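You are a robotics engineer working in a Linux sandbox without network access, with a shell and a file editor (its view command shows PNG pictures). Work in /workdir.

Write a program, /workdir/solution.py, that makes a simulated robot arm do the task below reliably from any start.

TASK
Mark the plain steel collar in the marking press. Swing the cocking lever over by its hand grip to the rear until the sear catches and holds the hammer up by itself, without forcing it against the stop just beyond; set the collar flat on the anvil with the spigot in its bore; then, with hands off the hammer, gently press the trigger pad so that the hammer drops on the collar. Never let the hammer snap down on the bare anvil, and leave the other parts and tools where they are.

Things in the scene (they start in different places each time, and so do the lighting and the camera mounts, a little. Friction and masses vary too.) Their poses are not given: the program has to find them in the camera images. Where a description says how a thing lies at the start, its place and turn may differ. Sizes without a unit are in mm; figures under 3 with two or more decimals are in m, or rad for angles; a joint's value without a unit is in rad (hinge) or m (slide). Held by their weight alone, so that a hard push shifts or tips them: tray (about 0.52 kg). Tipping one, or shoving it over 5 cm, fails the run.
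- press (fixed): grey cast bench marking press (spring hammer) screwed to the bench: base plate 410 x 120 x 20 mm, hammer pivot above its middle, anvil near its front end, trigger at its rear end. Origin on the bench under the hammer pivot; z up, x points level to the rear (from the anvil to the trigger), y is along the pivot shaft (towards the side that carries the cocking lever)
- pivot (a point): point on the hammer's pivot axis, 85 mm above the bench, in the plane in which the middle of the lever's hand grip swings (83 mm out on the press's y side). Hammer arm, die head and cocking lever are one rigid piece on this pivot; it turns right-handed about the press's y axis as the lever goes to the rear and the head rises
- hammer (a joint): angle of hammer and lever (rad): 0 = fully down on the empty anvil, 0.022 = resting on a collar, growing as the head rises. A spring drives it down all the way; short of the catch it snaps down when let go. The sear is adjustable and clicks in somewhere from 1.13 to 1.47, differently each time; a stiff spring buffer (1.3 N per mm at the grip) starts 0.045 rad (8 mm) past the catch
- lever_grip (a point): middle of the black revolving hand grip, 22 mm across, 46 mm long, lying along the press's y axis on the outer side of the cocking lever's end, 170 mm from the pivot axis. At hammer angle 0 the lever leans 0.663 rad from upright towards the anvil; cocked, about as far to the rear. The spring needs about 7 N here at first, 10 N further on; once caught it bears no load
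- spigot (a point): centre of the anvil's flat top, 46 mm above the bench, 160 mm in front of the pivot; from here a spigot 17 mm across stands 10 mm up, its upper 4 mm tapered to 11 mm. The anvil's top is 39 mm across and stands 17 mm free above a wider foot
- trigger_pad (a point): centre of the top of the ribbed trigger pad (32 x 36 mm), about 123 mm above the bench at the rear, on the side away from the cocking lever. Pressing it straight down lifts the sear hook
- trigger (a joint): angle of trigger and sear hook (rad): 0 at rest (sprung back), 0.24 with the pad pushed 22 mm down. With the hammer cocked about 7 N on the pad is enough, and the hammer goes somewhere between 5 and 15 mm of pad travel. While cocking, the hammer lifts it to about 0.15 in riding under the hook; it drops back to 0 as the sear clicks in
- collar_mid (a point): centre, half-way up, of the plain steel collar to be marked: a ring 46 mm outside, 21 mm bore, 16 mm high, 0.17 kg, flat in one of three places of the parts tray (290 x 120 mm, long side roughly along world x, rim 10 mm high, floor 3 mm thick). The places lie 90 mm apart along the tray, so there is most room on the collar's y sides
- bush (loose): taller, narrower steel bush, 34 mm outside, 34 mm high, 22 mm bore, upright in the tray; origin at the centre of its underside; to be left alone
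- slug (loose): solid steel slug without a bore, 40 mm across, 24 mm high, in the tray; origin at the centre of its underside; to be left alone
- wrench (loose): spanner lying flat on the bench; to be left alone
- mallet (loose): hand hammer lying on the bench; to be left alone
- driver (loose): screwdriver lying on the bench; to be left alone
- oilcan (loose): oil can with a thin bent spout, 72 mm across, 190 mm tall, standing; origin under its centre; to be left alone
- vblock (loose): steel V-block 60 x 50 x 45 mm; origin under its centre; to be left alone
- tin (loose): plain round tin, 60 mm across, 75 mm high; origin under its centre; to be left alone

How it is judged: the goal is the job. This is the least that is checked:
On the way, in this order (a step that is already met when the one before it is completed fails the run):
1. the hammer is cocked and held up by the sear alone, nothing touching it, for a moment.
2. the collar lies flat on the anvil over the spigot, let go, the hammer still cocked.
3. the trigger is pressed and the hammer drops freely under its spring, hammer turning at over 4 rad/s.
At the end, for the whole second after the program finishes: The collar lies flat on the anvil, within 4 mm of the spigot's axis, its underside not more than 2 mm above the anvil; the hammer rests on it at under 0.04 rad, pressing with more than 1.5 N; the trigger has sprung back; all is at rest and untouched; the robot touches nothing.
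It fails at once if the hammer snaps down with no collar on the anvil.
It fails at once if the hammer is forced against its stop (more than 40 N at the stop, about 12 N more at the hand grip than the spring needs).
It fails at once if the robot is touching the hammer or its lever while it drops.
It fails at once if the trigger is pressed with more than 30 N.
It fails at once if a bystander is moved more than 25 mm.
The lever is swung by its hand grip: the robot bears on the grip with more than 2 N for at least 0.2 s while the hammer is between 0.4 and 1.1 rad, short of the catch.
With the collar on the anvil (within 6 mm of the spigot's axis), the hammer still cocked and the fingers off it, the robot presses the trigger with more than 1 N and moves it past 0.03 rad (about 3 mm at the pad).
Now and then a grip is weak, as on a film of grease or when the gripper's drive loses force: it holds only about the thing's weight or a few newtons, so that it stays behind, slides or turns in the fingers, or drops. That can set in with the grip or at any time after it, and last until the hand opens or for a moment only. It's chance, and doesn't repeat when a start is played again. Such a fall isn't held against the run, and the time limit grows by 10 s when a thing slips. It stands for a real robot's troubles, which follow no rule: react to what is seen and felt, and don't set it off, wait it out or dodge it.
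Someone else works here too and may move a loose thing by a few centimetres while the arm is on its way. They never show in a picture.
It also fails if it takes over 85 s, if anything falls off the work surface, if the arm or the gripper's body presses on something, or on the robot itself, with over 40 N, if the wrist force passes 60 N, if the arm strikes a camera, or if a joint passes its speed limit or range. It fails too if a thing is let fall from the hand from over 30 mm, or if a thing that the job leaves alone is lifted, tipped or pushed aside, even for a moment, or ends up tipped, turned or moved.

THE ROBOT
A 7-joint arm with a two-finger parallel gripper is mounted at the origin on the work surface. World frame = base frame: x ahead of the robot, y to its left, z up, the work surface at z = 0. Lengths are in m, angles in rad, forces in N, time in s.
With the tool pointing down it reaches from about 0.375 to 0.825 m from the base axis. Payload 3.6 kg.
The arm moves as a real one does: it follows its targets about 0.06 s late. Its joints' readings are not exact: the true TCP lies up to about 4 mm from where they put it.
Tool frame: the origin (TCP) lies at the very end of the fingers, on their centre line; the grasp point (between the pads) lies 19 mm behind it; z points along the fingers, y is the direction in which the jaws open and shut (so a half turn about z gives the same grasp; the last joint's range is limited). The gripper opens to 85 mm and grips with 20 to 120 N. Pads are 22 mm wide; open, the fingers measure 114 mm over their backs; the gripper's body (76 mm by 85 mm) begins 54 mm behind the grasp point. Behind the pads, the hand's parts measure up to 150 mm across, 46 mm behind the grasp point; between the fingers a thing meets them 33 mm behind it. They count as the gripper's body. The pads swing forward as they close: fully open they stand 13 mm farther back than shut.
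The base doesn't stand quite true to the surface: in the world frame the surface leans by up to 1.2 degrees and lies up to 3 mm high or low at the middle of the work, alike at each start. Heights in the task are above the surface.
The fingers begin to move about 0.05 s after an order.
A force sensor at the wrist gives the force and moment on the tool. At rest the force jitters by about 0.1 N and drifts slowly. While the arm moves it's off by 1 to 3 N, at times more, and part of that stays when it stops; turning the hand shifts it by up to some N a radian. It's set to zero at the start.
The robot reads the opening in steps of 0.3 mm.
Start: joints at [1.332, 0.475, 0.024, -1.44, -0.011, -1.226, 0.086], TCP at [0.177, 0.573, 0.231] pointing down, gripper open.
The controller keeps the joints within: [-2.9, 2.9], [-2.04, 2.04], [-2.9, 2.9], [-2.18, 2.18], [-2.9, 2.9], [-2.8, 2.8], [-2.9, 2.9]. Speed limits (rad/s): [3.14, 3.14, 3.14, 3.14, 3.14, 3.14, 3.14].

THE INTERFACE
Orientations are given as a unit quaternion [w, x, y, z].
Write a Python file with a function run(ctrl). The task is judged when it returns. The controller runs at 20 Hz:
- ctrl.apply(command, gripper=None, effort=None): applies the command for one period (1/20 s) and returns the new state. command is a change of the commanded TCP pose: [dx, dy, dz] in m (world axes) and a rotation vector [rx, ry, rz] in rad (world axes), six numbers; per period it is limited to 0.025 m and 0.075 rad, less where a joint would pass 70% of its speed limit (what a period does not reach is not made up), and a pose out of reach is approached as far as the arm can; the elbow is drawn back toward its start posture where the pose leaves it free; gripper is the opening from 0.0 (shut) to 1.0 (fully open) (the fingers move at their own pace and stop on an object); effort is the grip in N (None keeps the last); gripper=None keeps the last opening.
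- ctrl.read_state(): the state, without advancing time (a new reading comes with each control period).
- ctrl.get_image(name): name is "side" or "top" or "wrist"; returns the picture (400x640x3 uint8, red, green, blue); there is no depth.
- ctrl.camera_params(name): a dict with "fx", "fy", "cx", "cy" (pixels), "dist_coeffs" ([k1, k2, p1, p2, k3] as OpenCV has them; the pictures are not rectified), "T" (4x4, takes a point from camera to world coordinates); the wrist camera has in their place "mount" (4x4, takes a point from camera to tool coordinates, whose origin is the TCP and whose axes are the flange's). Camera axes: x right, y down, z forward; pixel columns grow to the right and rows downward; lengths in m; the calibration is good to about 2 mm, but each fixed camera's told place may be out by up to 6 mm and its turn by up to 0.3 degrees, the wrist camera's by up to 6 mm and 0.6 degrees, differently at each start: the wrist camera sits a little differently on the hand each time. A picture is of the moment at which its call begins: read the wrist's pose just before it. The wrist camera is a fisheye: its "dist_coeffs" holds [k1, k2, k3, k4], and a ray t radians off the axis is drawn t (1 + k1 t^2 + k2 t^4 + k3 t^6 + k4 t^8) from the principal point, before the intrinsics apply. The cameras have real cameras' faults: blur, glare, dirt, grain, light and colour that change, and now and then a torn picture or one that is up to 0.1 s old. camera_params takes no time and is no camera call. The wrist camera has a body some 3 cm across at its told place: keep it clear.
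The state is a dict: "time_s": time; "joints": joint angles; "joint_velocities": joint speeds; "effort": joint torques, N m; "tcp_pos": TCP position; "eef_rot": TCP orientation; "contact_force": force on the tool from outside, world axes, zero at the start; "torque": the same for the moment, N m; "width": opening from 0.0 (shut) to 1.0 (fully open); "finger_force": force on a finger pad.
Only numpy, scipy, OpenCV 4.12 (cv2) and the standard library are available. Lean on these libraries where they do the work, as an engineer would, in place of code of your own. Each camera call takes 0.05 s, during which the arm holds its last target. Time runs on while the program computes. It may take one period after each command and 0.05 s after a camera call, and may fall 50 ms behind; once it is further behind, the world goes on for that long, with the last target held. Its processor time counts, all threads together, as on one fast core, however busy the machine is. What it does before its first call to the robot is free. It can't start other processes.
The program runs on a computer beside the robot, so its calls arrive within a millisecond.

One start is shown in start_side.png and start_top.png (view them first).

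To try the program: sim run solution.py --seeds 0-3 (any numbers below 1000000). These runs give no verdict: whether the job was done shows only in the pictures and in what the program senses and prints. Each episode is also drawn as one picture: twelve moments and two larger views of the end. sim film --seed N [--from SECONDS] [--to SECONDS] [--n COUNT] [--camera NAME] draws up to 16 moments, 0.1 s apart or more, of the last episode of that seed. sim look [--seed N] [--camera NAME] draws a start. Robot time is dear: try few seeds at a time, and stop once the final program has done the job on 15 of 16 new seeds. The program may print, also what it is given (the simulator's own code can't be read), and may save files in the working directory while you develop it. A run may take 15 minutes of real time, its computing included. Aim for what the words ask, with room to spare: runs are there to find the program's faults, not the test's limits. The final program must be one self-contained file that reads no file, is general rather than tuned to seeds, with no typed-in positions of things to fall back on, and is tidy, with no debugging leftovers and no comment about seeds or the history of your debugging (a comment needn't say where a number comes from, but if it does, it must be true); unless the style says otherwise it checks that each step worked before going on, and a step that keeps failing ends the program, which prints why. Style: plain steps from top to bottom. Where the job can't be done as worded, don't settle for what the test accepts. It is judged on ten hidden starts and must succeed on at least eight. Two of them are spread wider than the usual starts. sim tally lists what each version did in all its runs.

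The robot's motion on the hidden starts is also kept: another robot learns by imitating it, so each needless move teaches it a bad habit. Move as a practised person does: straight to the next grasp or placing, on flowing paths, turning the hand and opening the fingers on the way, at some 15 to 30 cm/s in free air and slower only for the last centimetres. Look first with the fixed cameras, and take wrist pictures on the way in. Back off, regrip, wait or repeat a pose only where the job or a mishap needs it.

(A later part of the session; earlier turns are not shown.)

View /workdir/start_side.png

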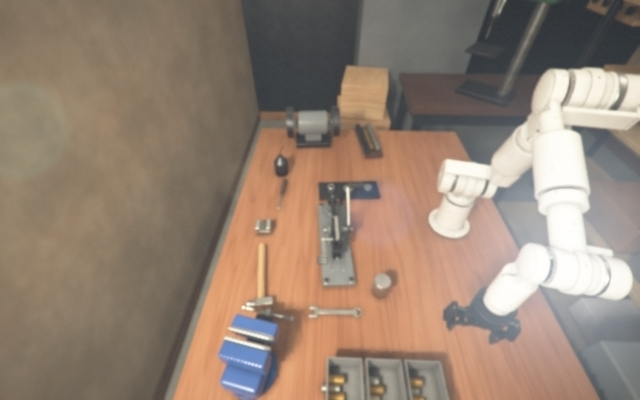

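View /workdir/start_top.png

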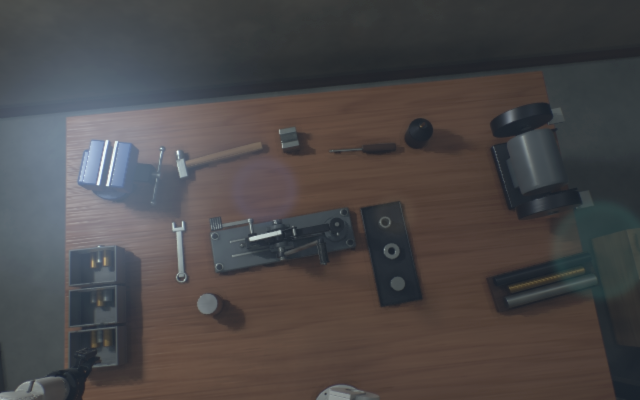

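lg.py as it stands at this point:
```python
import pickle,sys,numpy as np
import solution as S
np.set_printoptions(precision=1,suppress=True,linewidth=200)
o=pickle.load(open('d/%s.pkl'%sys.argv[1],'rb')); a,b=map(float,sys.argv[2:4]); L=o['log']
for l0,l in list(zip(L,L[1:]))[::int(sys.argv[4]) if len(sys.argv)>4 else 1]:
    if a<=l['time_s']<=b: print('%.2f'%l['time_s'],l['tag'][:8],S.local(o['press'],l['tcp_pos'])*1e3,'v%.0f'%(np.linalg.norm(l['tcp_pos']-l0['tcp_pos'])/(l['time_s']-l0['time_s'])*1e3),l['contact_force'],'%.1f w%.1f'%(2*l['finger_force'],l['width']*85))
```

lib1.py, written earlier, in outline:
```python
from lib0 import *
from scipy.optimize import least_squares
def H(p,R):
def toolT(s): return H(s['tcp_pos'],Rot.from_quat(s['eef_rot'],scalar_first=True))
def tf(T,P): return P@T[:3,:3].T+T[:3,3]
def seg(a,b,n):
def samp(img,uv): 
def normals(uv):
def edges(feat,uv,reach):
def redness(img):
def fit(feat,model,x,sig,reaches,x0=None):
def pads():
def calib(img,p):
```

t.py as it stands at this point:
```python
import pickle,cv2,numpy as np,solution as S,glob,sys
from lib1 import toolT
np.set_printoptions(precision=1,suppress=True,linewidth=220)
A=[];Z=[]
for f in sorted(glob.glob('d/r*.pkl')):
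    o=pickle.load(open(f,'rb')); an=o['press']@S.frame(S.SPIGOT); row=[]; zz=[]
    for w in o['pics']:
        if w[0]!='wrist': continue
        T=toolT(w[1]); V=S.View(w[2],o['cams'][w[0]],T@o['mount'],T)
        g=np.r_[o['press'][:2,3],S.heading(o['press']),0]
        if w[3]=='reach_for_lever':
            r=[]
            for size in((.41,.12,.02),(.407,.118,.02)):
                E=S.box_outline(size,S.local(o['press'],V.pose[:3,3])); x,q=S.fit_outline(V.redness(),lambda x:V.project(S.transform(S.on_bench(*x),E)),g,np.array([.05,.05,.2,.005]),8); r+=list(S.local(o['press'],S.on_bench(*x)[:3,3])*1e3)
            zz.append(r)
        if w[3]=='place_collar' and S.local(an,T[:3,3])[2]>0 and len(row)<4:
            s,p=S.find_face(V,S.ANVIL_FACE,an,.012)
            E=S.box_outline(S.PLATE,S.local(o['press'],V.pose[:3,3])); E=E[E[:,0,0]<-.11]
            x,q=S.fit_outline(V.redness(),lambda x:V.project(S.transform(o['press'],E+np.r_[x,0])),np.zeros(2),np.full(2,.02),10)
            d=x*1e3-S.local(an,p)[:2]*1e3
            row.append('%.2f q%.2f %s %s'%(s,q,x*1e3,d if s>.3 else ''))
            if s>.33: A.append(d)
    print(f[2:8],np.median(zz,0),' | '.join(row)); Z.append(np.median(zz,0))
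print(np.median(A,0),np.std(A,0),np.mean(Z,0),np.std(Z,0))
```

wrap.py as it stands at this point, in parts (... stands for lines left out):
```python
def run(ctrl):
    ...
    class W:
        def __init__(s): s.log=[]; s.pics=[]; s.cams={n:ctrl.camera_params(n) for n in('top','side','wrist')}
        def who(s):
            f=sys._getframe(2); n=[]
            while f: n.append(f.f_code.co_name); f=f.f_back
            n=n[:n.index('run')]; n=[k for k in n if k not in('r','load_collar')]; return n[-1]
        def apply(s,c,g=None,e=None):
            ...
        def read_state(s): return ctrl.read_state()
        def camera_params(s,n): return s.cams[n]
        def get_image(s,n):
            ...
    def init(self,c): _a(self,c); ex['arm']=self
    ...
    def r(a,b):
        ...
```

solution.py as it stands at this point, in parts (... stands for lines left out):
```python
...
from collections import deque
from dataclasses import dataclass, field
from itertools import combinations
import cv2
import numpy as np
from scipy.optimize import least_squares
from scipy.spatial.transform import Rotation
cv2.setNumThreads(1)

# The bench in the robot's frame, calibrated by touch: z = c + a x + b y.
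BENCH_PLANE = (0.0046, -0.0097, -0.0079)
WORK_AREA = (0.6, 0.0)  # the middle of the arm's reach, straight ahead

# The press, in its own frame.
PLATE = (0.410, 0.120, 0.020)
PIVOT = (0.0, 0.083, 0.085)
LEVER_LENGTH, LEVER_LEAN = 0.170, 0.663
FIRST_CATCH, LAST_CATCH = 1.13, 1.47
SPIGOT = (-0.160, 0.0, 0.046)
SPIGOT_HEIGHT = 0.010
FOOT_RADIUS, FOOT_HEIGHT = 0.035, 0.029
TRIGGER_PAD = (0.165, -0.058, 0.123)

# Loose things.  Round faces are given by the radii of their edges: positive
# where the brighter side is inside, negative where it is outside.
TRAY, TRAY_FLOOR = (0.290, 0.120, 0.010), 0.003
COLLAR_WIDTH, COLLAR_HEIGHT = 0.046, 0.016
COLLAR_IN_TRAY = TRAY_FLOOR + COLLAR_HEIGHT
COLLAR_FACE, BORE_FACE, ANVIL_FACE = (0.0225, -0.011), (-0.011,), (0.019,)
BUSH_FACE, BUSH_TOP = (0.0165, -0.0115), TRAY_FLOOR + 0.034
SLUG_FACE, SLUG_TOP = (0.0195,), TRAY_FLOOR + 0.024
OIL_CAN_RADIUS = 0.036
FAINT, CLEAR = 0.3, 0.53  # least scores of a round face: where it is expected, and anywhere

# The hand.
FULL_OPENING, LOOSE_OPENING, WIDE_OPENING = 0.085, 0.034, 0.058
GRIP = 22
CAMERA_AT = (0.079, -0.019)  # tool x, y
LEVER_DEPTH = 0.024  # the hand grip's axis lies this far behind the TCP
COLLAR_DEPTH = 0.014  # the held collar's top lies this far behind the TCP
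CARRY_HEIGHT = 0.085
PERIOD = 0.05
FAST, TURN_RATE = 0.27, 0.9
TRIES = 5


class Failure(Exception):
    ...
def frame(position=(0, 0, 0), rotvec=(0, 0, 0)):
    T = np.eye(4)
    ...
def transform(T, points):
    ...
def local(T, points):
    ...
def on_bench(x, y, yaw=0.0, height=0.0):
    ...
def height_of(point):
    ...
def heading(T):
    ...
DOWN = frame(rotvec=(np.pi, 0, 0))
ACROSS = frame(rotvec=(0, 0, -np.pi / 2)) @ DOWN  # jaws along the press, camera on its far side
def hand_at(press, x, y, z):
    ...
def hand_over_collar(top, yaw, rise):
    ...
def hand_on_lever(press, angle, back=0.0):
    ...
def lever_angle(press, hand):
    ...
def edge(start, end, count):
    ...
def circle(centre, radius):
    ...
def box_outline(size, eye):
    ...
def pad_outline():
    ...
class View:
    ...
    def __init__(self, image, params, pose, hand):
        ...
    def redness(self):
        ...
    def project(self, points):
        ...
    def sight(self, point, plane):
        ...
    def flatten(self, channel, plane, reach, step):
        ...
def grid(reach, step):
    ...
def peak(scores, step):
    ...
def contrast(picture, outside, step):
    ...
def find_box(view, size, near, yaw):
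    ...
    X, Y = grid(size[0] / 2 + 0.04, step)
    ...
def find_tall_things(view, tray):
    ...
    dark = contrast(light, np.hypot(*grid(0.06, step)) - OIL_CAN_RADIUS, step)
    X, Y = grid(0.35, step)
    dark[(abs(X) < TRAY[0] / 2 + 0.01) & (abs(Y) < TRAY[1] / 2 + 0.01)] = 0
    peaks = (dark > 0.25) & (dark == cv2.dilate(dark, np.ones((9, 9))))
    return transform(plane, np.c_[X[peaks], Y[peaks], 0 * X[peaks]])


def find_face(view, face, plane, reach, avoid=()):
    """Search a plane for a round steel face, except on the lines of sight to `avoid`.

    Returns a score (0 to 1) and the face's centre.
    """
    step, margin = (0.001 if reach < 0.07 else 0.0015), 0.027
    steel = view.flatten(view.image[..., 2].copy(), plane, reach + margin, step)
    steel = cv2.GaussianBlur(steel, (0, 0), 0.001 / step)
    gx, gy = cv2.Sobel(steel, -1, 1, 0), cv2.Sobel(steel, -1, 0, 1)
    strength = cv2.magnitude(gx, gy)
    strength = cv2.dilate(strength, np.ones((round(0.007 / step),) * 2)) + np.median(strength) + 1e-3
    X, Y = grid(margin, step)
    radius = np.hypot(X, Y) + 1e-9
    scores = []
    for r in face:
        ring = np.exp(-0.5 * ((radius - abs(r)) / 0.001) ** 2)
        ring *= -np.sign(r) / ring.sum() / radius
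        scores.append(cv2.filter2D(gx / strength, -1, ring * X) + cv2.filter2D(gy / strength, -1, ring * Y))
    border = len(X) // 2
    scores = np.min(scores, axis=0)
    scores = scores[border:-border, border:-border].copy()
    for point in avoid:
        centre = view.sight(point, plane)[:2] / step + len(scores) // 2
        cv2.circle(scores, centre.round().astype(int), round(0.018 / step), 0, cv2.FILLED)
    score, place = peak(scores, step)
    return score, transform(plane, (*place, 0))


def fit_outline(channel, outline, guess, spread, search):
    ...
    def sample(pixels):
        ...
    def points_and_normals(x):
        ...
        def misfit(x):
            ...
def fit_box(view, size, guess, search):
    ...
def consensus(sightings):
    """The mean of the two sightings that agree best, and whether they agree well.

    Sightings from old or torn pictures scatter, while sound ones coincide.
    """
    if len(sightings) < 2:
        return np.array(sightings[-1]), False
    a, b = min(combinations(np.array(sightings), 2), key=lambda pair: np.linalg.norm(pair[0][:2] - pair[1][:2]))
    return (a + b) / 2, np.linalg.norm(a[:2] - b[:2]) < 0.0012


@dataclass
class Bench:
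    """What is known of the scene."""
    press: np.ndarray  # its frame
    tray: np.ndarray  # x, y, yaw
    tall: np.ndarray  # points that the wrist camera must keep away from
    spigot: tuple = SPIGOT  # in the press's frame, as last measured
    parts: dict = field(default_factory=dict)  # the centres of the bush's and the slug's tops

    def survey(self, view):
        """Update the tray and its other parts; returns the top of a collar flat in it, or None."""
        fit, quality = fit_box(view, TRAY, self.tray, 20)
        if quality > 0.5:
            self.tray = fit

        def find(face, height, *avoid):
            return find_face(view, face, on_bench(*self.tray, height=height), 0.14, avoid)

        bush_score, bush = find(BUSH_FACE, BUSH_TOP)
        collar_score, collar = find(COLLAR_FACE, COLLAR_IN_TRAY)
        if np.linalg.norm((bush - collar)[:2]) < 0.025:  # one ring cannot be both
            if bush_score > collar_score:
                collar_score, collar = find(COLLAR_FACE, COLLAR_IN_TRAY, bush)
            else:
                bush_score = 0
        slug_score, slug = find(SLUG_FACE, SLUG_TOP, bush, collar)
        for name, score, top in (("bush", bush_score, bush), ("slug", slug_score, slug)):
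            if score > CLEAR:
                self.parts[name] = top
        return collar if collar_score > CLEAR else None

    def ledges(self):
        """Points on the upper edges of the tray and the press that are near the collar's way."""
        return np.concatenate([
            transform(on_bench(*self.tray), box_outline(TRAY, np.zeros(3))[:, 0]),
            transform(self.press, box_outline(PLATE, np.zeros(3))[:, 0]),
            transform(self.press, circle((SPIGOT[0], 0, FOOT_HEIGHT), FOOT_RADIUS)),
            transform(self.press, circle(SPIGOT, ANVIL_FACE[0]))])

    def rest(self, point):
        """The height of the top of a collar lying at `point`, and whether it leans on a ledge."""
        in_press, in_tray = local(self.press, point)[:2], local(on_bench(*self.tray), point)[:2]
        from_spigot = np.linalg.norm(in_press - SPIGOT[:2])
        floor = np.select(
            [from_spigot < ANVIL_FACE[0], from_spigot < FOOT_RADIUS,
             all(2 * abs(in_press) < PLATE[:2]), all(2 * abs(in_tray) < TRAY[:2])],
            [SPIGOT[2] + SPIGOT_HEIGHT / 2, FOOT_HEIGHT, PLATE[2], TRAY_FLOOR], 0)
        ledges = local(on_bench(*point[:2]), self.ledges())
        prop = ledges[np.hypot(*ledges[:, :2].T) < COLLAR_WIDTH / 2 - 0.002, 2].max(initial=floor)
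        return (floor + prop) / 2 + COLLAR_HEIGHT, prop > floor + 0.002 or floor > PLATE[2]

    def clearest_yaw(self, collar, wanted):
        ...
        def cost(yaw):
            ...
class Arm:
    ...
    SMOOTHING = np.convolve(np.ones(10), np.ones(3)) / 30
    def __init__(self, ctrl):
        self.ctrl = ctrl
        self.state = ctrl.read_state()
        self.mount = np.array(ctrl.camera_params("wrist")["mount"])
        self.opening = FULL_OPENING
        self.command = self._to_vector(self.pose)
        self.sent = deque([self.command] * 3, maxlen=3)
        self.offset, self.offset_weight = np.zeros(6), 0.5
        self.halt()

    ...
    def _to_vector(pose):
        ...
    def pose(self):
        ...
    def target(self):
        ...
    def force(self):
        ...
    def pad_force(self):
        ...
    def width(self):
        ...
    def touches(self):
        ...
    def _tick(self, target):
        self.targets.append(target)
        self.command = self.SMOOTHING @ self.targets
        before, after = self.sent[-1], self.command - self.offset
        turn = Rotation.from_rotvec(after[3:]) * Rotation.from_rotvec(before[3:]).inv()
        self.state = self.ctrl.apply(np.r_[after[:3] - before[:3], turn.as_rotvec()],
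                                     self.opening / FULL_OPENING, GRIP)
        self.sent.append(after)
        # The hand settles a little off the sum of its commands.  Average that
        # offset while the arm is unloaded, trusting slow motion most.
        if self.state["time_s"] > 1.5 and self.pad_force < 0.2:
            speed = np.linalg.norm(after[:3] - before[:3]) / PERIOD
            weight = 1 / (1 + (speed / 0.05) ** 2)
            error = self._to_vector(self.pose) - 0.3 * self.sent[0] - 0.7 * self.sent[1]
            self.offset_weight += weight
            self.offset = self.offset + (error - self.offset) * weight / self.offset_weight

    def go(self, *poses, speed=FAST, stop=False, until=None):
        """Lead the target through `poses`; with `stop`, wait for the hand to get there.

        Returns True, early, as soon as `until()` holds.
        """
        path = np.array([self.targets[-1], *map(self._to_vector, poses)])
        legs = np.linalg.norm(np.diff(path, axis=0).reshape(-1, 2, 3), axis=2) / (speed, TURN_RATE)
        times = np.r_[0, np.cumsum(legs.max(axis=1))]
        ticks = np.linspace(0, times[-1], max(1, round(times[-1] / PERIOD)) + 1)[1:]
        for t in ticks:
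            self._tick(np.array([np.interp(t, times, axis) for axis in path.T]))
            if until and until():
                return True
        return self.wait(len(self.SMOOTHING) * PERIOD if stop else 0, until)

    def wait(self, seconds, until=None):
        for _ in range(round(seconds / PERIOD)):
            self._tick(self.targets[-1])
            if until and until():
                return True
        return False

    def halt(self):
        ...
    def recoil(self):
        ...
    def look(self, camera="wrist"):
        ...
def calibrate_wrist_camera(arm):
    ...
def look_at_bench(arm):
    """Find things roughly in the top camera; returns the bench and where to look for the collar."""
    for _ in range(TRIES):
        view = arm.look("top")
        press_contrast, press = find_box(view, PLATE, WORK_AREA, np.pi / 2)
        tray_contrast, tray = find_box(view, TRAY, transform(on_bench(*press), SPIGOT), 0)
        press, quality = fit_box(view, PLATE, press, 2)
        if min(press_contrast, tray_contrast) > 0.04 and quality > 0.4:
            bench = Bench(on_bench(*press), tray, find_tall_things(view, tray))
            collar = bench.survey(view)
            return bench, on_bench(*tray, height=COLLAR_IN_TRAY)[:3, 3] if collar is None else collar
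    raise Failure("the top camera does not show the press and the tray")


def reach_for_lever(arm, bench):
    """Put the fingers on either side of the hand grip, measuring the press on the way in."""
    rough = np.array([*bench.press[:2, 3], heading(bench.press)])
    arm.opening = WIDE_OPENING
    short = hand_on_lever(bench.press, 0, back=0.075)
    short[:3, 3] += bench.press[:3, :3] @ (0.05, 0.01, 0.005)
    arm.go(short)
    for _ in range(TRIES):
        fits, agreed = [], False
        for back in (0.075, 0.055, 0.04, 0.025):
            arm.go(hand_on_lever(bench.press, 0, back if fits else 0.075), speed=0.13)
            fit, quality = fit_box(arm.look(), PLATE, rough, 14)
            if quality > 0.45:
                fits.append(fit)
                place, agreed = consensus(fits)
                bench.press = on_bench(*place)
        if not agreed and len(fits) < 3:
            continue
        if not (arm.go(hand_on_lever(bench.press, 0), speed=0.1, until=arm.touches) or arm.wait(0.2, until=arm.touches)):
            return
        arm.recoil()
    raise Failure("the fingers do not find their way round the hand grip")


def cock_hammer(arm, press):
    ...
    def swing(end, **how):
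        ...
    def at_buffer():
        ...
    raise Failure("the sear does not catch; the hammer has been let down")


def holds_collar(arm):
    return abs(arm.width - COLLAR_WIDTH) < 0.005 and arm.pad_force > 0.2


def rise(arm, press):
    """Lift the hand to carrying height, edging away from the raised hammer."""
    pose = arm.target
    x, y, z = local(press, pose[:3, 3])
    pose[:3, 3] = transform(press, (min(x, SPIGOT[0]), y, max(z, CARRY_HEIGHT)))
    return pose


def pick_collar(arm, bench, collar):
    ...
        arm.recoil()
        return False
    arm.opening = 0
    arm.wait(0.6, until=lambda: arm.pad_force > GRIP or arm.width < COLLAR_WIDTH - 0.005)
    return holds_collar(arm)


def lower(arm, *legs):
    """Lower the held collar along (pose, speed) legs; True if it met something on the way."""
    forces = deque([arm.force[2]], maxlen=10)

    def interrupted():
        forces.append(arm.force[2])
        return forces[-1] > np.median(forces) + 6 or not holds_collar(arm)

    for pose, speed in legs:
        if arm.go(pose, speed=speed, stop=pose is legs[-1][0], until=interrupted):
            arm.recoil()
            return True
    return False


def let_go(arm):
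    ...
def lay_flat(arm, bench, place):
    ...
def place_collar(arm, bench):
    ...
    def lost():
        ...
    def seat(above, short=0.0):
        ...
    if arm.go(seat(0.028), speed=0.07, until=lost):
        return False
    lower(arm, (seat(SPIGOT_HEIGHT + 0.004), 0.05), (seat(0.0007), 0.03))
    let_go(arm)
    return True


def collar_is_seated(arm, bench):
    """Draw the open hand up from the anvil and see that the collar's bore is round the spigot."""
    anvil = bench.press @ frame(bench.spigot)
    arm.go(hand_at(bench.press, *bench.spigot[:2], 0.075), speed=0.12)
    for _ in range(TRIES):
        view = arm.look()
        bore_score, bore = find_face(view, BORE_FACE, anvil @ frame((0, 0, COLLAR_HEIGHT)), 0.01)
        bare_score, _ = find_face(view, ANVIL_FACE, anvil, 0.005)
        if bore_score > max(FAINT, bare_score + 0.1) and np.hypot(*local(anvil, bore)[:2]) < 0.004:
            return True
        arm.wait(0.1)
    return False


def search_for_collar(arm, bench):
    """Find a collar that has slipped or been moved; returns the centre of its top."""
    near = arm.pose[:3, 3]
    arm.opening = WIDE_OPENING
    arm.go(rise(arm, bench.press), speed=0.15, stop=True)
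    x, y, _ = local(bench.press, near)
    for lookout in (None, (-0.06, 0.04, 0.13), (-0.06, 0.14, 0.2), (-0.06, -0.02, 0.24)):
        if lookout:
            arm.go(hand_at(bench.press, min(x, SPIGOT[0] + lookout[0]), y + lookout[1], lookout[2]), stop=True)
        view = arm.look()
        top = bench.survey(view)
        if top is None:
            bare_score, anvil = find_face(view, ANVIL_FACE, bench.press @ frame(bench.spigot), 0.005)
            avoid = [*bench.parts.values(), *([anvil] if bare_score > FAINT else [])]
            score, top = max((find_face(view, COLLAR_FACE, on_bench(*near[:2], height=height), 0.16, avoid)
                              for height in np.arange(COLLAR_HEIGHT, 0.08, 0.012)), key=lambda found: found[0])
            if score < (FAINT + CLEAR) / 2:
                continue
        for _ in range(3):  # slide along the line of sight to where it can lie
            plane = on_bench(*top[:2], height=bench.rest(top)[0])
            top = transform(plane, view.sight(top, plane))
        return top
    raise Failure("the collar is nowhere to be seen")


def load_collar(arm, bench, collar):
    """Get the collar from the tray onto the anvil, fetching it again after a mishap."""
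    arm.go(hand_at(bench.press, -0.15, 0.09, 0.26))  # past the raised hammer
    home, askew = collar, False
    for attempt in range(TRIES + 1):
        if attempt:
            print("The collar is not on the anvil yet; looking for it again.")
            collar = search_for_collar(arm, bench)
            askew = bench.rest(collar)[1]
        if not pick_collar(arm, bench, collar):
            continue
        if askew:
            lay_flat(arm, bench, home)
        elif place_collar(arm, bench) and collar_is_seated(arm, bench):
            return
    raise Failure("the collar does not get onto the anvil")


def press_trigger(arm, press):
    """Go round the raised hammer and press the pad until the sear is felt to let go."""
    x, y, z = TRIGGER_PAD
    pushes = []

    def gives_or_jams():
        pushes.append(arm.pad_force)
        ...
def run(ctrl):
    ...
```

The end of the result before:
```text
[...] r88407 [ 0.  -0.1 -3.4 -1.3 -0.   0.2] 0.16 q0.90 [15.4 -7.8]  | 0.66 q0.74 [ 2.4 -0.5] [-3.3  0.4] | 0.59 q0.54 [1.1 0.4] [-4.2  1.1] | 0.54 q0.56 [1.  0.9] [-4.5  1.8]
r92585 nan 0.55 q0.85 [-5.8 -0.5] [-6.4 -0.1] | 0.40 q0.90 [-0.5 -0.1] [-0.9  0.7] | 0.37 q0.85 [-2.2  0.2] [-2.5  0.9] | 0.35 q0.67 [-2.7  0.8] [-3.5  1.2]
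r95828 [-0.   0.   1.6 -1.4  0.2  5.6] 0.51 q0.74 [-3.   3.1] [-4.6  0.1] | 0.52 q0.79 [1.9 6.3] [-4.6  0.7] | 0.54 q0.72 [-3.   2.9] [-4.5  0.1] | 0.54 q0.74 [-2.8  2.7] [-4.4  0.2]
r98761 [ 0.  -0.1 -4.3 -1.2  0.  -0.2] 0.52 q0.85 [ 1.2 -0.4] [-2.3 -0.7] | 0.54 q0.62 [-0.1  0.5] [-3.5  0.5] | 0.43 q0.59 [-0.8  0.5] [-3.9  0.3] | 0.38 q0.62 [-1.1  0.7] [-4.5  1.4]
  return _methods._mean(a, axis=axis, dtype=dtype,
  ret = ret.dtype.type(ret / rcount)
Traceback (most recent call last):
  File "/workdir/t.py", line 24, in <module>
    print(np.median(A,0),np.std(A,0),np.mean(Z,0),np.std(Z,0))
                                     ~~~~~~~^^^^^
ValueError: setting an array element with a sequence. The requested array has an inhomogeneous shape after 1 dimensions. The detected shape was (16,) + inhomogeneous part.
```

```bash
cd /workdir; python3 lg.py r87126 14.4 15.2; echo;python3 lg.py r87126 23.1 23.6; echo; python3 lg.py r87126 38.6 39.2;echo; python3 lg.py r87126 45.3 46.3; cat > t.py <<'E'
import pickle,cv2,numpy as np,solution as S,glob,sys
from lib1 import toolT
np.set_printoptions(precision=1,suppress=True,linewidth=220)
def ff(view,r,plane,reach):
    step,margin=.001,.027
    st=cv2.GaussianBlur(view.flatten(view.image[...,2].copy(),plane,reach+margin,step),(0,0),1)
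    gx,gy=cv2.Sobel(st,-1,1,0),cv2.Sobel(st,-1,0,1); m=cv2.magnitude(gx,gy)+1e-6; s=cv2.dilate(m,np.ones((7,7)))+np.median(m)
    X,Y=S.grid(margin,step); R=np.hypot(X,Y)+1e-9; ring=np.exp(-.5*((R-r)/.001)**2); ring/=ring.sum()*R*R
    sc=cv2.filter2D((gx*gx-gy*gy)/m/s,-1,ring*(X*X-Y*Y))+cv2.filter2D(2*gx*gy/m/s,-1,ring*2*X*Y)
    b=len(X)//2; sc=sc[b:-b,b:-b].copy(); v,p=S.peak(sc,step); cv2.circle(sc,(p/step+len(sc)//2).round().astype(int),4,0,-1)
    return v,p*1e3,sc.max()
for f in sorted(glob.glob('d/r*.pkl')):
    o=pickle.load(open(f,'rb')); an=o['press']@S.frame(S.SPIGOT)@S.frame((.004,0,0)); row=[]; b=[]
    for w in o['pics']:
        if w[0]!='wrist': continue
        T=toolT(w[1]); V=S.View(w[2],o['cams'][w[0]],T@o['mount'],T)
        if w[3]=='place_collar' and S.local(an,T[:3,3])[2]>0 and len(row)<4:
            s,p=S.find_face(V,S.ANVIL_FACE,an,.012); v,q,v2=ff(V,.019,an,.012)
            row.append('%.2f %.2f(%.2f) %s'%(s,v,v2,q-S.local(an,p)[:2]*1e3*(s>.3)))
        if w[3]=='collar_is_seated': b.append(round(ff(V,.019,an,.005)[0],2))
    print(f[2:8],' | '.join(row),b[:6])
E
python3 t.py
```

```text
14.40 place_co [-167.9   -1.    76.3] v70 [ 0.3 -0.1 -2.1] 45.8 w44.8
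14.45 place_co [-164.9   -1.2   75.1] v65 [ 1.2 -1.  -2.5] 45.8 w44.8
14.50 place_co [-162.4   -1.5   74.1] v56 [ 1.  -0.5 -2. ] 45.8 w44.8
14.55 place_co [-160.2   -1.9   73.2] v48 [ 1.7 -0.6 -2.4] 45.8 w44.8
14.60 place_co [-158.4   -2.3   72.3] v41 [ 1.4 -0.9 -2.3] 45.8 w44.8
14.65 place_co [-157.8   -2.6   71.5] v22 [ 1.  -0.5 -1.7] 45.8 w44.8
14.70 place_co [-158.5   -2.3   69.7] v39 [ 1.  -0.5 -2.5] 45.8 w44.8
14.75 place_co [-159.3   -1.8   67.3] v51 [ 0.9 -1.1 -1.7] 45.8 w44.8
14.80 place_co [-160.3   -1.2   64.9] v54 [ 1.2 -0.9 -1.9] 45.8 w44.8
14.85 place_co [-161.4   -0.6   62.5] v54 [ 1.4 -0.7 -2.1] 45.8 w44.8
14.90 place_co [-162.8    0.    60.3] v53 [ 1.9 -0.2 -1.5] 45.8 w44.8
14.95 place_co [-164.     0.6   58.4] v48 [ 1.3 -2.  -1.8] 45.8 w44.8
15.00 place_co [-164.     0.6   57.9] v9 [ 2.  -1.3 11.9] 47.8 w44.8
15.05 place_co [-164.     0.6   57.8] v2 [ 1.7  0.1 14.4] 48.1 w44.8
15.10 place_co [-163.6    0.7   57. ] v19 [ 1.7 -0.3 -1.6] 0.0 w50.7
15.15 collar_i [-162.9    0.9   57.5] v18 [ 1.7 -0.5  1.5] 0.0 w57.4
15.20 collar_i [-162.3    1.1   57. ] v16 [ 1.2 -0.2 -1.3] 0.0 w57.9

23.12 place_co [-159.3   -5.4   73.4] v16 [ 1.6 -0.6 -2.2] 45.6 w44.3
23.17 place_co [-159.5   -5.3   72.8] v13 [ 1.1 -0.4 -1.4] 45.6 w44.3
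23.22 place_co [-159.6   -5.1   71.3] v31 [ 1.4  0.  -1.9] 45.6 w44.3
23.27 place_co [-159.7   -4.7   69. ] v46 [ 1.9  0.  -1.7] 45.6 w44.3
23.32 place_co [-160.    -4.3   66.5] v50 [ 1.9 -0.3 -1.3] 45.6 w44.3
23.37 place_co [-160.5   -4.    64.1] v51 [ 1.4 -0.3 -2. ] 45.6 w44.3
23.42 place_co [-161.2   -3.6   61.8] v49 [ 1.3  0.1 -1.9] 45.6 w44.3
23.47 place_co [-162.1   -3.1   59.6] v47 [ 1.1 -0.3 -1.8] 45.6 w44.3
23.52 place_co [-163.2   -2.7   57.7] v46 [ 0.8  0.1 -2.1] 45.6 w44.3
23.57 place_co [-164.4   -2.3   56.6] v33 [ 1.6  1.7 11.6] 47.7 w44.3

38.62 place_co [-165.9   -0.4   74.8] v52 [ 1.7 -0.5 -2. ] 46.4 w44.0
38.67 place_co [-164.1   -0.6   73.8] v42 [ 1.  -0.5 -1.6] 46.4 w44.0
38.73 place_co [-162.6   -0.8   73. ] v35 [ 1.1 -0.4 -1.6] 46.4 w44.0
38.77 place_co [-161.5   -1.    72.2] v27 [ 1.6  0.2 -1.5] 46.4 w44.0
38.83 place_co [-160.7   -1.3   71.1] v28 [ 1.8  0.3 -1.3] 46.4 w44.0
38.88 place_co [-160.1   -1.3   69.1] v42 [ 1.   0.  -1.2] 46.4 w44.0
38.92 place_co [-159.8   -1.2   66.7] v48 [ 1.5  0.2 -2. ] 46.4 w44.0
38.98 place_co [-160.1   -0.9   64.2] v49 [ 2.  -0.  -2.4] 46.4 w44.0
39.02 place_co [-160.6   -0.6   61.9] v48 [ 1.4 -0.8 -2. ] 46.4 w44.0
39.08 place_co [-161.2   -0.2   59.7] v46 [ 1.3 -0.3 -1.7] 46.4 w44.0
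39.12 place_co [-162.     0.2   57.8] v43 [2.1 1.1 7. ] 48.7 w44.0
39.17 place_co [-162.6    0.4   57.6] v13 [1.8 1.  9.2] 48.6 w44.0

45.33 place_co [-166.6   -0.6   74.8] v53 [ 1.1 -0.3 -2.1] 45.6 w44.8
45.38 place_co [-164.7   -0.7   73.8] v44 [ 1.5 -0.7 -2.3] 45.6 w44.8
45.42 place_co [-163.1   -1.    73. ] v36 [ 1.7 -0.3 -2.3] 45.6 w44.8
45.48 place_co [-162.    -1.2   72.2] v28 [ 1.6 -0.5 -1.8] 45.6 w44.8
45.52 place_co [-161.2   -1.6   71.2] v27 [ 1.5 -0.8 -1.3] 45.6 w44.8
45.58 place_co [-160.6   -1.6   69.2] v41 [ 1.5 -0.2 -1.6] 45.6 w44.8
45.62 place_co [-160.2   -1.5   66.8] v48 [ 0.9 -0.2 -1.9] 45.6 w44.8
45.67 place_co [-160.1   -1.3   64.4] v49 [ 1.3 -0.  -1.8] 45.6 w44.8
45.73 place_co [-160.3   -1.1   62. ] v47 [ 1.3  0.1 -1.6] 45.6 w44.8
45.77 place_co [-160.8   -0.8   59.8] v45 [ 1.8 -0.7 -2.4] 45.6 w44.8
45.83 place_co [-161.3   -0.5   57.9] v41 [2.  0.7 0.8] 46.2 w44.8
45.88 place_co [-160.6    0.6   56.5] v38 [0.6 3.6 3.2] 46.5 w44.8
45.92 place_co [-159.1   -0.    54.9] v44 [1.  1.2 0.2] 45.9 w44.8
45.98 place_co [-158.    -0.5   53.2] v41 [ 1.7  1.6 -2.1] 45.7 w44.8
46.02 place_co [-158.2    0.    51.8] v31 [ 0.3  3.2 -1.7] 45.8 w44.8
46.08 place_co [-158.1   -0.2   50.7] v22 [ 0.5  2.6 -2. ] 45.8 w44.8
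46.12 place_co [-158.2   -0.2   49.9] v17 [-0.3  3.1 -1.5] 45.8 w44.8
46.17 place_co [-158.2   -0.2   49.3] v12 [-0.8  4.2 -1.3] 45.9 w44.8
46.23 place_co [-158.2   -0.2   48.8] v9 [-0.7  4.4 -1. ] 45.9 w44.8
46.27 place_co [-158.2   -0.2   48.5] v6 [-1.3  4.6 -0.3] 46.0 w44.8
r5099. 0.62 0.59(0.34) [0.  0.1] | 0.37 0.35(0.31) [-0.1 -0.1] | 0.46 0.43(0.25) [-0.1 -0.3] | 0.57 0.54(0.25) [-0. -0.] []
r510.p 0.34 0.32(0.19) [0.1 0.2] | 0.32 0.30(0.18) [0.1 0.2] | 0.39 0.37(0.20) [0.  0.1] | 0.37 0.30(0.19) [-0.1  0.1] [0.34]
r68056 0.53 0.49(0.30) [ 0.  -0.1] | 0.53 0.50(0.30) [ 0.  -0.1] | 0.53 0.50(0.29) [-0.  -0.1] | 0.48 0.41(0.28) [-0.  0.] [0.39]
r69152 0.57 0.53(0.32) [0.1 0. ] | 0.56 0.52(0.27) [ 0. -0.] | 0.52 0.48(0.27) [ 0. -0.] | 0.53 0.47(0.26) [ 0.  -0.1] [0.2]
r7061. 0.62 0.58(0.30) [-0.  0.] | 0.64 0.60(0.32) [0.1 0. ] | 0.60 0.56(0.34) [ 0.1 -0. ] | 0.59 0.54(0.29) [ 0.1 -0.1] [0.27]
r72464 0.72 0.71(0.38) [0.1 0. ] | 0.70 0.68(0.33) [0.1 0. ] | 0.67 0.64(0.31) [0.1 0. ] | 0.62 0.55(0.28) [ 0.1 -0. ] [0.21]
r73746 0.45 0.42(0.24) [0.1 0.2] | 0.49 0.45(0.28) [0. 0.] | 0.49 0.42(0.30) [ 0.1 -0.1] | 0.49 0.44(0.27) [ 0. -0.] [0.27]
r77906 0.42 0.36(0.31) [ 0. -0.] | 0.54 0.50(0.31) [-0.1  0.1] | 0.59 0.54(0.33) [-0.1  0.1] | 0.56 0.50(0.28) [-0.1  0. ] [0.36]
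r79545 0.47 0.41(0.28) [ 0.1 -0.1] | 0.44 0.38(0.24) [-0.1 -0.1] | 0.49 0.42(0.29) [-0. -0.] | 0.45 0.36(0.25) [ 0.1 -0. ] [0.2]
r82136 0.69 0.67(0.33) [0.1 0. ] | 0.68 0.66(0.33) [0.1 0. ] | 0.62 0.59(0.30) [ 0.1 -0. ] | 0.58 0.52(0.26) [0. 0.] [0.24]
r85319 0.46 0.43(0.22) [-0.  -0.1] | 0.49 0.44(0.24) [-0.1 -0.2] | 0.45 0.39(0.23) [-0.  0.] | 0.50 0.43(0.23) [ 0.1 -0.1] [0.23]
r87126 0.14 0.40(0.30) [ 3.5 -0.7] | 0.13 0.44(0.31) [0.2 1.1] | 0.10 0.42(0.27) [0.1 1.1] | 0.14 0.36(0.28) [3.6 0.2] [0.25, 0.38, 0.39, 0.33, 0.34, 0.23]
r88407 0.43 0.40(0.25) [-0.  0.] | 0.67 0.65(0.32) [0.1 0. ] | 0.59 0.55(0.29) [0.2 0. ] | 0.54 0.46(0.24) [ 0.1 -0.1] [0.24]
r92585 0.55 0.48(0.31) [-0.  -0.1] | 0.40 0.37(0.33) [0.1 0.7] | 0.37 0.38(0.31) [0.3 0.5] | 0.35 0.46(0.30) [0.  0.2] []
r95828 0.51 0.45(0.34) [ 0.1 -0.1] | 0.52 0.47(0.31) [ 0. -0.] | 0.55 0.51(0.29) [ 0. -0.] | 0.54 0.49(0.27) [-0.  -0.1] [0.3]
r98761 0.52 0.45(0.33) [-0.   0.1] | 0.54 0.50(0.33) [-0.  0.] | 0.43 0.38(0.28) [-0.4 -0.3] | 0.38 0.30(0.27) [-0.3 -0.4] [0.3]
```

```bash
cd /workdir; cat > sw.py <<'E'
import pickle,numpy as np,solution as S,glob,sys
np.set_printoptions(precision=1,suppress=True,linewidth=250)
for f in (['d/%s.pkl'%n for n in sys.argv[1:]] or sorted(glob.glob('d/r*.pkl'))):
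    o=pickle.load(open(f,'rb')); L=o['log']
    c=o['pics'][0][1]['tcp_pos']+np.cumsum([l['d'][:3] for l in L],0)+[.0039,.0008,.0013]; p=np.array([l['tcp_pos'] for l in L])
    c=S.local(o['press'],c)*1e3; p=S.local(o['press'],p)*1e3
    I=[i for i,l in enumerate(L) if l['tag']=='place_collar']; e=I[-1]
    k=[i for i in I if p[i,2]>58.5][-1]
    print(f[2:8],(p[k-14:k+10:2,0]-c[e,0]),'| y',(p[k-4:k+10:4,1]-c[e,1]))
E
python3 sw.py; cat > id.py <<'E'
import pickle,numpy as np,glob
A=[];B=[]
for f in sorted(glob.glob('d/r*.pkl')):
    o=pickle.load(open(f,'rb')); L=o['log']
    t=np.array([l['time_s'] for l in L]); c=o['pics'][0][1]['tcp_pos']+np.cumsum([l['d'][:3] for l in L],0)+[.0039,.0008,.0013]; p=np.array([l['tcp_pos'] for l in L])
    a=lambda q:np.arctan2(q[:,1],q[:,0])*550
    c,p=a(c),a(p)
    for i in range(6,len(L)):
        if L[i]['tag'] in('place_collar','pick_collar') and t[i]-t[i-5]<.26:
            A.append(np.r_[p[i-4:i],c[i-4:i+1]]-c[i]);B.append(p[i]-c[i])
A=np.delete(np.array(A),-1,1); k=np.linalg.lstsq(A,B,rcond=None)[0]; print(k,np.std(A@k-B)); r=np.roots(np.r_[1,-k[3::-1]]); print(abs(r),np.angle(r)/2/np.pi*20)
E
python3 id.py
```

```text
r5099. [-27.5 -19.6 -12.6  -7.   -2.4   0.9   2.8   3.    1.1  -1.2  -2.4  -1.6] | y [-0.8 -0.7  0.1 -0.3]
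r510.p [-20.1 -13.2  -7.2  -3.5  -1.1  -0.2   0.2   0.3   0.   -0.5  -1.1  -1.2] | y [-0.1 -0.   0.1  1. ]
r68056 [-21.3 -10.3  -2.4  -1.    0.2   0.5  -0.   -1.   -2.4  -4.1  -2.4  -1.2] | y [-0.8  0.   0.9  1. ]
r69152 [-22.2 -13.2  -5.4  -1.1   0.4   1.    0.8  -0.1  -1.3  -2.3  -1.9  -1.7] | y [-1.2 -1.7 -1.4 -0.6]
r7061. [-22.4 -15.4  -9.   -4.   -0.3   2.2   3.3   2.8   1.1  -1.3  -3.6  -2.3] | y [-1.  -0.6  0.1  0.3]
r72464 [-20.6 -14.2  -8.4  -3.7  -0.1   0.7   0.2  -0.8  -2.4  -2.   -1.7  -2. ] | y [-0.5 -0.1  0.1  0.1]
r73746 [-54.6 -47.2 -41.1 -28.5 -21.  -14.1  -6.3   0.2   3.2   0.9  -0.3  -1.1] | y [ 1.5 -0.6  0.  -9.2]
r77906 [-20.1 -13.1  -7.3  -3.5  -1.1  -0.2  -0.1  -0.2  -0.7  -1.6  -1.7  -1.6] | y [-0.1 -0.  -0.1 -0.1]
r79545 [-25.  -14.9  -6.6  -0.7   0.6   0.9   0.3  -0.9  -2.1  -1.6  -1.6  -1.3] | y [-0.2 -0.  -0.1  0.6]
r82136 [-22.7 -14.   -6.3  -0.1   0.9   1.2   1.1   0.6  -0.1  -0.9  -0.9  -0.9] | y [-0.1 -0.1 -0.4 -0.6]
r85319 [-23.6 -14.9  -7.9  -2.4   1.6   2.8   2.3   1.   -1.2  -2.3  -1.3  -1.1] | y [-1.2 -0.4 -0.5 -0.2]
r87126 [-20.4 -13.9  -8.3  -4.   -1.3   0.1   0.6  -0.1   0.1   2.7   2.6   2.5] | y [-1.2 -0.4 -0.1  0.2]
r88407 [-23.1 -14.   -5.8   0.6   1.1   1.4   1.4   0.9   0.1  -1.1  -2.4  -2.4] | y [-0.2 -0.1  0.   0.9]
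r92585 [-25.7 -19.9 -14.5  -9.1  -4.6  -1.2   0.9   1.1   0.4  -0.7  -1.5  -1.2] | y [0.1 0.1 0.2 0.2]
r95828 [-20.4 -13.7  -7.8  -3.4  -0.2   0.4   0.1  -1.   -2.7  -2.3  -0.9  -0.7] | y [-0.5 -0.1 -0.   0. ]
r98761 [-19.8 -12.9  -7.4  -3.5  -1.2  -0.2   0.1   0.1  -0.3  -1.   -2.1  -2.2] | y [-0.1  0.  -0.1 -0.2]
[-0.18880246  0.6738401  -1.43500109  1.86582604  0.32182958 -0.64728704
  0.11958492  0.2317029 ] 0.2814797503661439
[0.78672358 0.78672358 0.55230842 0.55230842] [ 0.72926522 -0.72926522  4.02376309 -4.02376309]
```

```bash
cd /workdir; cat > id.py <<'E'
import pickle,numpy as np,glob
np.set_printoptions(precision=2,suppress=True,linewidth=250)
N=7;D=[]
for f in sorted(glob.glob('d/r*.pkl')):
    o=pickle.load(open(f,'rb')); L=o['log']
    t=np.array([l['time_s'] for l in L]); c=o['pics'][0][1]['tcp_pos']+np.cumsum([l['d'][:3] for l in L],0)+[.0039,.0008,.0013]; p=np.array([l['tcp_pos'] for l in L])
    T=np.arange(t[0],t[-1],.05); i=np.searchsorted(t,T+.012)-1
    D.append((np.stack([np.interp(T,t,p[:,k]) for k in range(2)],1)*1e3,c[i,:2]*1e3,[L[j]['tag'] for j in i],np.abs(T-t[i])<.01))
for ax in (1,0):
  A=[];B=[]
  for p,c,tag,ok in D:
    p,c=p[:,ax],c[:,ax]
    for i in range(N,len(p)):
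        if tag[i] in('place_collar','pick_collar','press_trigger') and ok[i]: A.append(np.r_[p[i-N:i],c[i-N:i]]-c[i]);B.append(p[i]-c[i])
  A=np.array(A); k=np.linalg.lstsq(A,B,rcond=None)[0]; a=np.r_[1,-k[:N][::-1]]; b=np.r_[1-k.sum(),k[N:][::-1]]
  f=np.array([.3,.5,.7,1,1.3,1.6,2,2.5,3,4,6]); z=np.exp(-2j*np.pi*f/20); G=np.polyval(b[::-1],z)/np.polyval(a[::-1],z)
  print(np.std(A@k-B),abs(G),abs(G-.7*z-.3*z*z),sep='\n')
E
python3 id.py
```

```text
0.49174657909048725
[1.02 1.05 1.09 1.17 1.26 1.37 1.44 1.29 0.96 0.52 0.27]
[0.03 0.06 0.1  0.18 0.3  0.46 0.73 0.99 1.04 0.96 0.84]
0.5226001713940909
[1.01 1.02 1.03 1.03 1.01 0.94 0.8  0.69 0.69 0.77 0.1 ]
[0.02 0.03 0.04 0.05 0.07 0.12 0.19 0.25 0.24 0.14 0.64]
```

```bash
cd /workdir; python3 - <<'E'
s=open('solution.py').read()
def rep(a,b,n=1):
    global s
    assert s.count(a)==n,(a,s.count(a)); s=s.replace(a,b)
rep("PLATE = (0.410, 0.120, 0.020)\n","PLATE = (0.410, 0.120, 0.020)\nPLATE_TO_PIVOT = (0.0035, 0.0, 0.0)  # from the middle of the plate's outline\n")
rep("TRIGGER_PAD = (0.165,","TRIGGER_PAD = (0.162,")
rep("    press: np.ndarray  # its frame\n","    plate: np.ndarray  # x, y, yaw of the press's base plate\n")
rep('''    def survey(self''','''    @property
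    def press(self):
        return on_bench(*self.plate) @ frame(PLATE_TO_PIVOT)

    def survey(self''')
rep("transform(self.press, box_outline(PLATE","transform(on_bench(*self.plate), box_outline(PLATE")
rep('''        in_press, in_tray = local(self.press, point)[:2], local(on_bench(*self.tray), point)[:2]
        from_spigot = np.linalg.norm(in_press - SPIGOT[:2])
''','''        in_plate, in_tray = (local(on_bench(*box), point)[:2] for box in (self.plate, self.tray))
        from_spigot = np.linalg.norm(local(self.press, point)[:2] - SPIGOT[:2])
''')
rep("abs(in_press)","abs(in_plate)")
a=s.index("        press_contrast, press ="); b=s.index("            collar = bench.survey(view)\n            return bench")
s=s[:a]+'''        plate_contrast, plate = find_box(view, PLATE, WORK_AREA, np.pi / 2)
        tray_contrast, tray = find_box(view, TRAY, transform(on_bench(*plate), SPIGOT), 0)
        plate, quality = fit_box(view, PLATE, plate, 2)
        if min(plate_contrast, tray_contrast) > 0.04 and quality > 0.4:
            bench = Bench(plate, tray, find_tall_things(view, tray))
'''+s[b:]
rep("rough = np.array([*bench.press[:2, 3], heading(bench.press)])","rough = bench.plate")
rep('''                place, agreed = consensus(fits)
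                bench.press = on_bench(*place)
''','''                bench.plate, agreed = consensus(fits)
''')
# polarity-free edges
rep("def find_face(view, face, plane, reach, avoid=()):","def find_face(view, face, plane, reach, avoid=(), any_shade=False):")
rep('''    Returns a score (0 to 1) and the face's centre.
''','''    With `any_shade` it does not matter which side of an edge is the brighter.
    Returns a score (0 to 1) and the face's centre.
''')
a=s.index("    gx, gy = cv2.Sobel(steel"); b=s.index("    border = len(X) // 2")
s=s[:a]+'''    gx, gy = cv2.Sobel(steel, -1, 1, 0), cv2.Sobel(steel, -1, 0, 1)
    strength = cv2.magnitude(gx, gy)
    strength /= cv2.dilate(strength, np.ones((round(0.007 / step),) * 2)) + np.median(strength) + 1e-3
    fold = 2 if any_shade else 1  # doubling the angles makes opposite directions alike
    direction = fold * np.arctan2(gy, gx)
    gx, gy = strength * np.cos(direction), strength * np.sin(direction)
    X, Y = grid(margin, step)
    scores = []
    for r in face:
        ring = np.exp(-0.5 * ((np.hypot(X, Y) - abs(r)) / 0.001) ** 2)
        ring /= ring.sum()
        brighter = fold * np.arctan2(-r * Y, -r * X)
        scores.append(cv2.filter2D(gx, -1, ring * np.cos(brighter)) + cv2.filter2D(gy, -1, ring * np.sin(brighter)))
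'''+s[b:]
rep('''    scores = np.min(scores, axis=0)
    scores = scores[border:-border, border:-border].copy()
''','''    scores = np.min(scores, axis=0)[border:-border, border:-border].copy()
''')
# steadying
rep('''        self.offset, self.offset_weight = np.zeros(6), 0.5
''','''        self.offset, self.offset_weight = np.zeros(6), 0.5
        self.sway, self.steady = np.zeros(6), False
''')
a=s.index("        before, after = self.sent[-1]"); b=s.index("    def go(self")
s=s[:a]+'''        before, after = self.sent[-1], self.command - self.offset
        if self.steady:  # lean against sideways sway
            after[:2] -= 0.6 * self.sway[:2]
        turn = Rotation.from_rotvec(after[3:]) * Rotation.from_rotvec(before[3:]).inv()
        self.state = self.ctrl.apply(np.r_[after[:3] - before[:3], turn.as_rotvec()],
                                     self.opening / FULL_OPENING, GRIP)
        self.sent.append(after)
        # The hand follows about 1.3 periods late, and settles a little off the sum of its
        # commands.  Average that offset while under way and unloaded, trusting slow motion most.
        self.sway = self._to_vector(self.pose) - 0.3 * self.sent[0] - 0.7 * self.sent[1] - self.offset
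        if self.state["time_s"] > 1.5 and self.pad_force < 0.2:
            weight = 1 / (1 + (np.linalg.norm(after[:3] - before[:3]) / PERIOD / 0.05) ** 2)
            self.offset_weight += weight
            self.offset = self.offset + self.sway * weight / self.offset_weight

'''+s[b:]
a=s.index("def lower("); b=s.index("def collar_is_seated")
s=s[:a]+'''def lower(arm, pose, speed):
    """Lower the held collar to `pose`; False if it meets something or is lost first."""
    forces = deque([arm.force[2]], maxlen=10)

    def interrupted():
        forces.append(arm.force[2])
        return forces[-1] > np.median(forces) + 6 or not holds_collar(arm)

    arm.steady = True
    arrived = not arm.go(pose, speed=speed, stop=True, until=interrupted)
    arm.steady = False
    if not arrived:
        arm.recoil()
    return arrived


def let_go(arm):
    arm.opening = WIDE_OPENING
    arm.wait(0.6, until=lambda: arm.width > COLLAR_WIDTH + 0.003)


def lay_flat(arm, bench, place):
    """Put the held collar down at `place`, where it settles flat."""
    def lost():
        return not holds_collar(arm)

    yaw = bench.clearest_yaw(place, heading(arm.target))
    if not (arm.go(raised(arm, bench.press), hand_over_collar(place, yaw, 0.08), until=lost)
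            or arm.go(hand_over_collar(place, yaw, 0.03), speed=0.1, until=lost)):
        lower(arm, hand_over_collar(place, yaw, 0.003), 0.03)
    let_go(arm)


def see_held_collar(arm):
    """Where the centre of the held collar's top shows in the tool frame, or None."""
    view = arm.look()
    score, top = find_face(view, COLLAR_FACE, view.hand @ frame((0, 0, -COLLAR_DEPTH)), 0.012)
    return local(view.hand, top) if score > FAINT else None


def hand_over_anvil(bench, held, above, short=0.0):
    """The hand with the collar's underside `above` the anvil, and `short` of it towards the front."""
    return hand_at(bench.press, *np.add(bench.spigot, (-short, 0, COLLAR_HEIGHT + above))) @ frame(-held)


def carry_to_anvil(arm, bench, held):
    """Bring the collar over the spigot, measuring the anvil on the way in; False if it is lost."""
    def carry(pose, speed):
        return not arm.go(pose, speed=speed, until=lambda: not holds_collar(arm))

    if not (carry(raised(arm, bench.press), 0.2) and carry(hand_over_anvil(bench, held, 0.04, 0.09), FAST)):
        return False
    sightings = []
    for short in (0.054, 0.041, 0.028, 0.015):
        if not carry(hand_over_anvil(bench, held, 0.028 + short / 6, short), 0.085):
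            return False
        score, top = find_face(arm.look(), ANVIL_FACE, bench.press @ frame(SPIGOT), 0.01, any_shade=True)
        if score > FAINT:
            sightings.append(local(bench.press, top))
            spigot, agreed = consensus(sightings)
            # An old picture shows the anvil too far ahead, never too near.
            bench.spigot = spigot if agreed else min(sightings, key=lambda seen: seen[0])
    return carry(hand_over_anvil(bench, held, 0.022), 0.05)


def set_on_spigot(arm, bench, held):
    """Lower the collar over the spigot and let go; if it lands on the tip, feel round for the bore.

    False if the bore is not found and the collar is still in the hand.
    """
    aim, gripped = np.array(bench.spigot), held
    for nudge in [0, 0, *circle(0, 0.004)[:30:5]]:
        bench.spigot = aim + nudge
        if held is not gripped:
            arm.go(hand_over_anvil(bench, held, SPIGOT_HEIGHT + 0.004), speed=0.04, stop=True)
        if not lower(arm, hand_over_anvil(bench, held, 0.0007), 0.03) and holds_collar(arm):
            seen = see_held_collar(arm)
            # To the slanting camera, a collar that has slid down the pads shows shifted along x.
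            slid = 0 if seen is None else (seen[0] - gripped[0]) / CAMERA_SLANT
            held = gripped + (0, 0, slid)
            if local(bench.press, transform(arm.pose, held))[2] > SPIGOT[2] + COLLAR_HEIGHT + 0.006:
                arm.go(frame((0, 0, 0.004)) @ arm.target, speed=0.04)
                continue
        if holds_collar(arm):
            bench.spigot = (*local(bench.press, transform(arm.pose, held))[:2], SPIGOT[2])
        let_go(arm)
        return True
    bench.spigot = aim
    return False


'''+s[b:]
rep("def rise(arm, press):\n    \"\"\"Lift the hand to carrying height, edging away from the raised hammer.\"\"\"","def raised(arm, press):\n    \"\"\"The hand lifted to carrying height, no nearer the cocked hammer than the anvil is.\"\"\"")
rep("arm.go(rise(arm, bench.press), speed=0.15","arm.go(raised(arm, bench.press), speed=0.15")
rep("CAMERA_AT = (0.079, -0.019)  # tool x, y\n","CAMERA_AT = (0.079, -0.019)  # tool x, y\nCAMERA_SLANT = 0.6  # slope of its line of sight to the held collar\n")
rep("< 0.004:\n            return True","< 0.0045:\n            return True")
rep('''        if askew:
            lay_flat(arm, bench, home)
        elif place_collar(arm, bench) and collar_is_seated(arm, bench):
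            return
''','''        if askew:
            lay_flat(arm, bench, home)
            continue
        held = see_held_collar(arm)
        if held is None:  # then go by where the hand was aimed
            held = np.array([0, 0, -COLLAR_DEPTH])
        if not carry_to_anvil(arm, bench, held):
            continue
        if not set_on_spigot(arm, bench, held):
            lay_flat(arm, bench, home)
        elif collar_is_seated(arm, bench):
            return
''')
open('solution.py','w').write(s)
w=open('wrap.py').read().replace("return n[-1]","return {'see_held_collar':'place_collar','carry_to_anvil':'place_collar','set_on_spigot':'place_collar'}.get(n[-1],n[-1])")
open('wrap.py','w').write(w)
open('wrapbias.py','w').write(w+'''
_c=carry_to_anvil
def carry_to_anvil(arm,bench,held):
    ok=_c(arm,bench,held); a=bench.tray[0]*1e4; d=.0065*np.array([np.cos(a),np.sin(a),0]); print('bias',d.round(4),bench.spigot); bench.spigot=bench.spigot+d; return ok
''')
E
cat solution.py wrap.py > dev.py; sim run dev.py --seeds 202,203,1,204 | grep -v drawn; python3 sw.py r87126 r7061 r68056 r72464; python3 an.py r87126 r7061 r68056 r72464 | grep -E "bore|final"; cat solution.py wrapbias.py > dev.py; sim run dev.py --seeds 200,201,205 | grep -v drawn
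```

```text
seed 202: ran (21.24 s, 0.14 s of it while the program computed)
  peaks (forces smoothed over 0.04 s; joint_speed as a share of its limit): {'wrist_N': 15.54, 'joint_speed': 0.38}
  printed:
    mount [ 7.5  3.2 -2.7] presscorr [0.9 3.9]
    The collar is marked.
    log r87126 spigot [-159.6    1.2   46. ]
seed 203: ran (20.87 s, 0.12 s of it while the program computed)
  peaks (forces smoothed over 0.04 s; joint_speed as a share of its limit): {'wrist_N': 15.47, 'joint_speed': 0.43}
  printed:
    mount [ 4.8 -0.4 -7.1] presscorr [ 6.5 -6.7]
    The collar is marked.
    log r7061 spigot [-158.9    1.5   46. ]
seed 1: ran (22.37 s, 0.12 s of it while the program computed)
  peaks (forces smoothed over 0.04 s; joint_speed as a share of its limit): {'wrist_N': 15.65, 'joint_speed': 0.36}
  printed:
    mount [ 5.9  4.5 -1.2] presscorr [ 6.7 -5.6]
    The collar is marked.
    log r68056 spigot [-159.     1.4   46. ]
seed 204: ran (20.93 s, 0.13 s of it while the program computed)
  peaks (forces smoothed over 0.04 s; joint_speed as a share of its limit): {'wrist_N': 15.54, 'joint_speed': 0.45}
  printed:
    mount [ 4.3  1.9 -4. ] presscorr [-1.4 11.1]
    The collar is marked.
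    log r72464 spigot [-161.4    0.8   46. ]
4 run
r87126 [-16.4 -10.4  -5.9  -2.8  -1.1  -0.7  -1.   -2.2  -3.3  -0.1   1.7   2. ] | y [-0.4  0.9  0.1 -0.7]
r7061. [-15.6 -10.2  -6.2  -3.7  -2.1  -1.1  -0.8  -1.3  -2.5  -1.4   0.5   0.7] | y [ 0.1  0.2  0.2 -0.1]
r68056 [ 1.3  0.7 -0.2 -1.5 -3.  -2.1 -0.6  0.4  0.6 -0.1 -0.5 -0.2] | y [-0.4 -0.8  0.3 -0.2]
r72464 [-15.2 -10.   -6.7  -4.2  -2.3  -1.   -0.5  -0.6  -1.3  -2.6  -0.9   0.5] | y [0.2 0.1 0.3 0. ]
  bore 0.49 [-0.3  1. ]
  final [-1.4  1.   3.1] dF [0.8 4.2 1.6]
  bore 0.48 [1.  1.5]
  final [-0.1  1.2  3.1] dF [0.7 0.9 2. ]
  bore 0.63 [0.7 1.4]
  final [0.3 1.1 2.9] dF [1.4 0.8 1.8]
  bore 0.5 [-1.2 -0.8]
  final [-2.4 -0.3  3.1] dF [0.4 0.7 1.9]
seed 200: ran (21.3 s, 0.15 s of it while the program computed)
  peaks (forces smoothed over 0.04 s; joint_speed as a share of its limit): {'wrist_N': 15.31, 'joint_speed': 0.37}
  printed:
    mount [ 1.5  1.8 -3.6] presscorr [ 9.  11.2]
    bias [-0.004   0.0052  0.    ] [-0.16167756  0.00288293  0.046     ]
    The collar is marked.
    log r95828 spigot [-162.9    5.6   46. ]
seed 201: ran (21.72 s, 0.12 s of it while the program computed)
  peaks (forces smoothed over 0.04 s; joint_speed as a share of its limit): {'wrist_N': 17.9, 'joint_speed': 0.37}
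  printed:
    mount [ 3.9  1.8 -3.4] presscorr [ 0.9 -0.6]
    bias [ 0.001  -0.0064  0.    ] [-0.15806249 -0.00121701  0.046     ]
    The collar is marked.
    log r88407 spigot [-158.8   -4.1   46. ]
seed 205: ran (21.0 s, 0.1 s of it while the program computed)
  peaks (forces smoothed over 0.04 s; joint_speed as a share of its limit): {'wrist_N': 21.3, 'joint_speed': 0.4}
  printed:
    mount [-1.4  3.7  0.2] presscorr [ 1.  -1.4]
    bias [ 0.0031 -0.0057  0.    ] [-1.58907780e-01  1.38136629e-04  4.60000000e-02]
    The collar is marked.
    log r98761 spigot [-158.6   -1.8   46. ]
3 run
```

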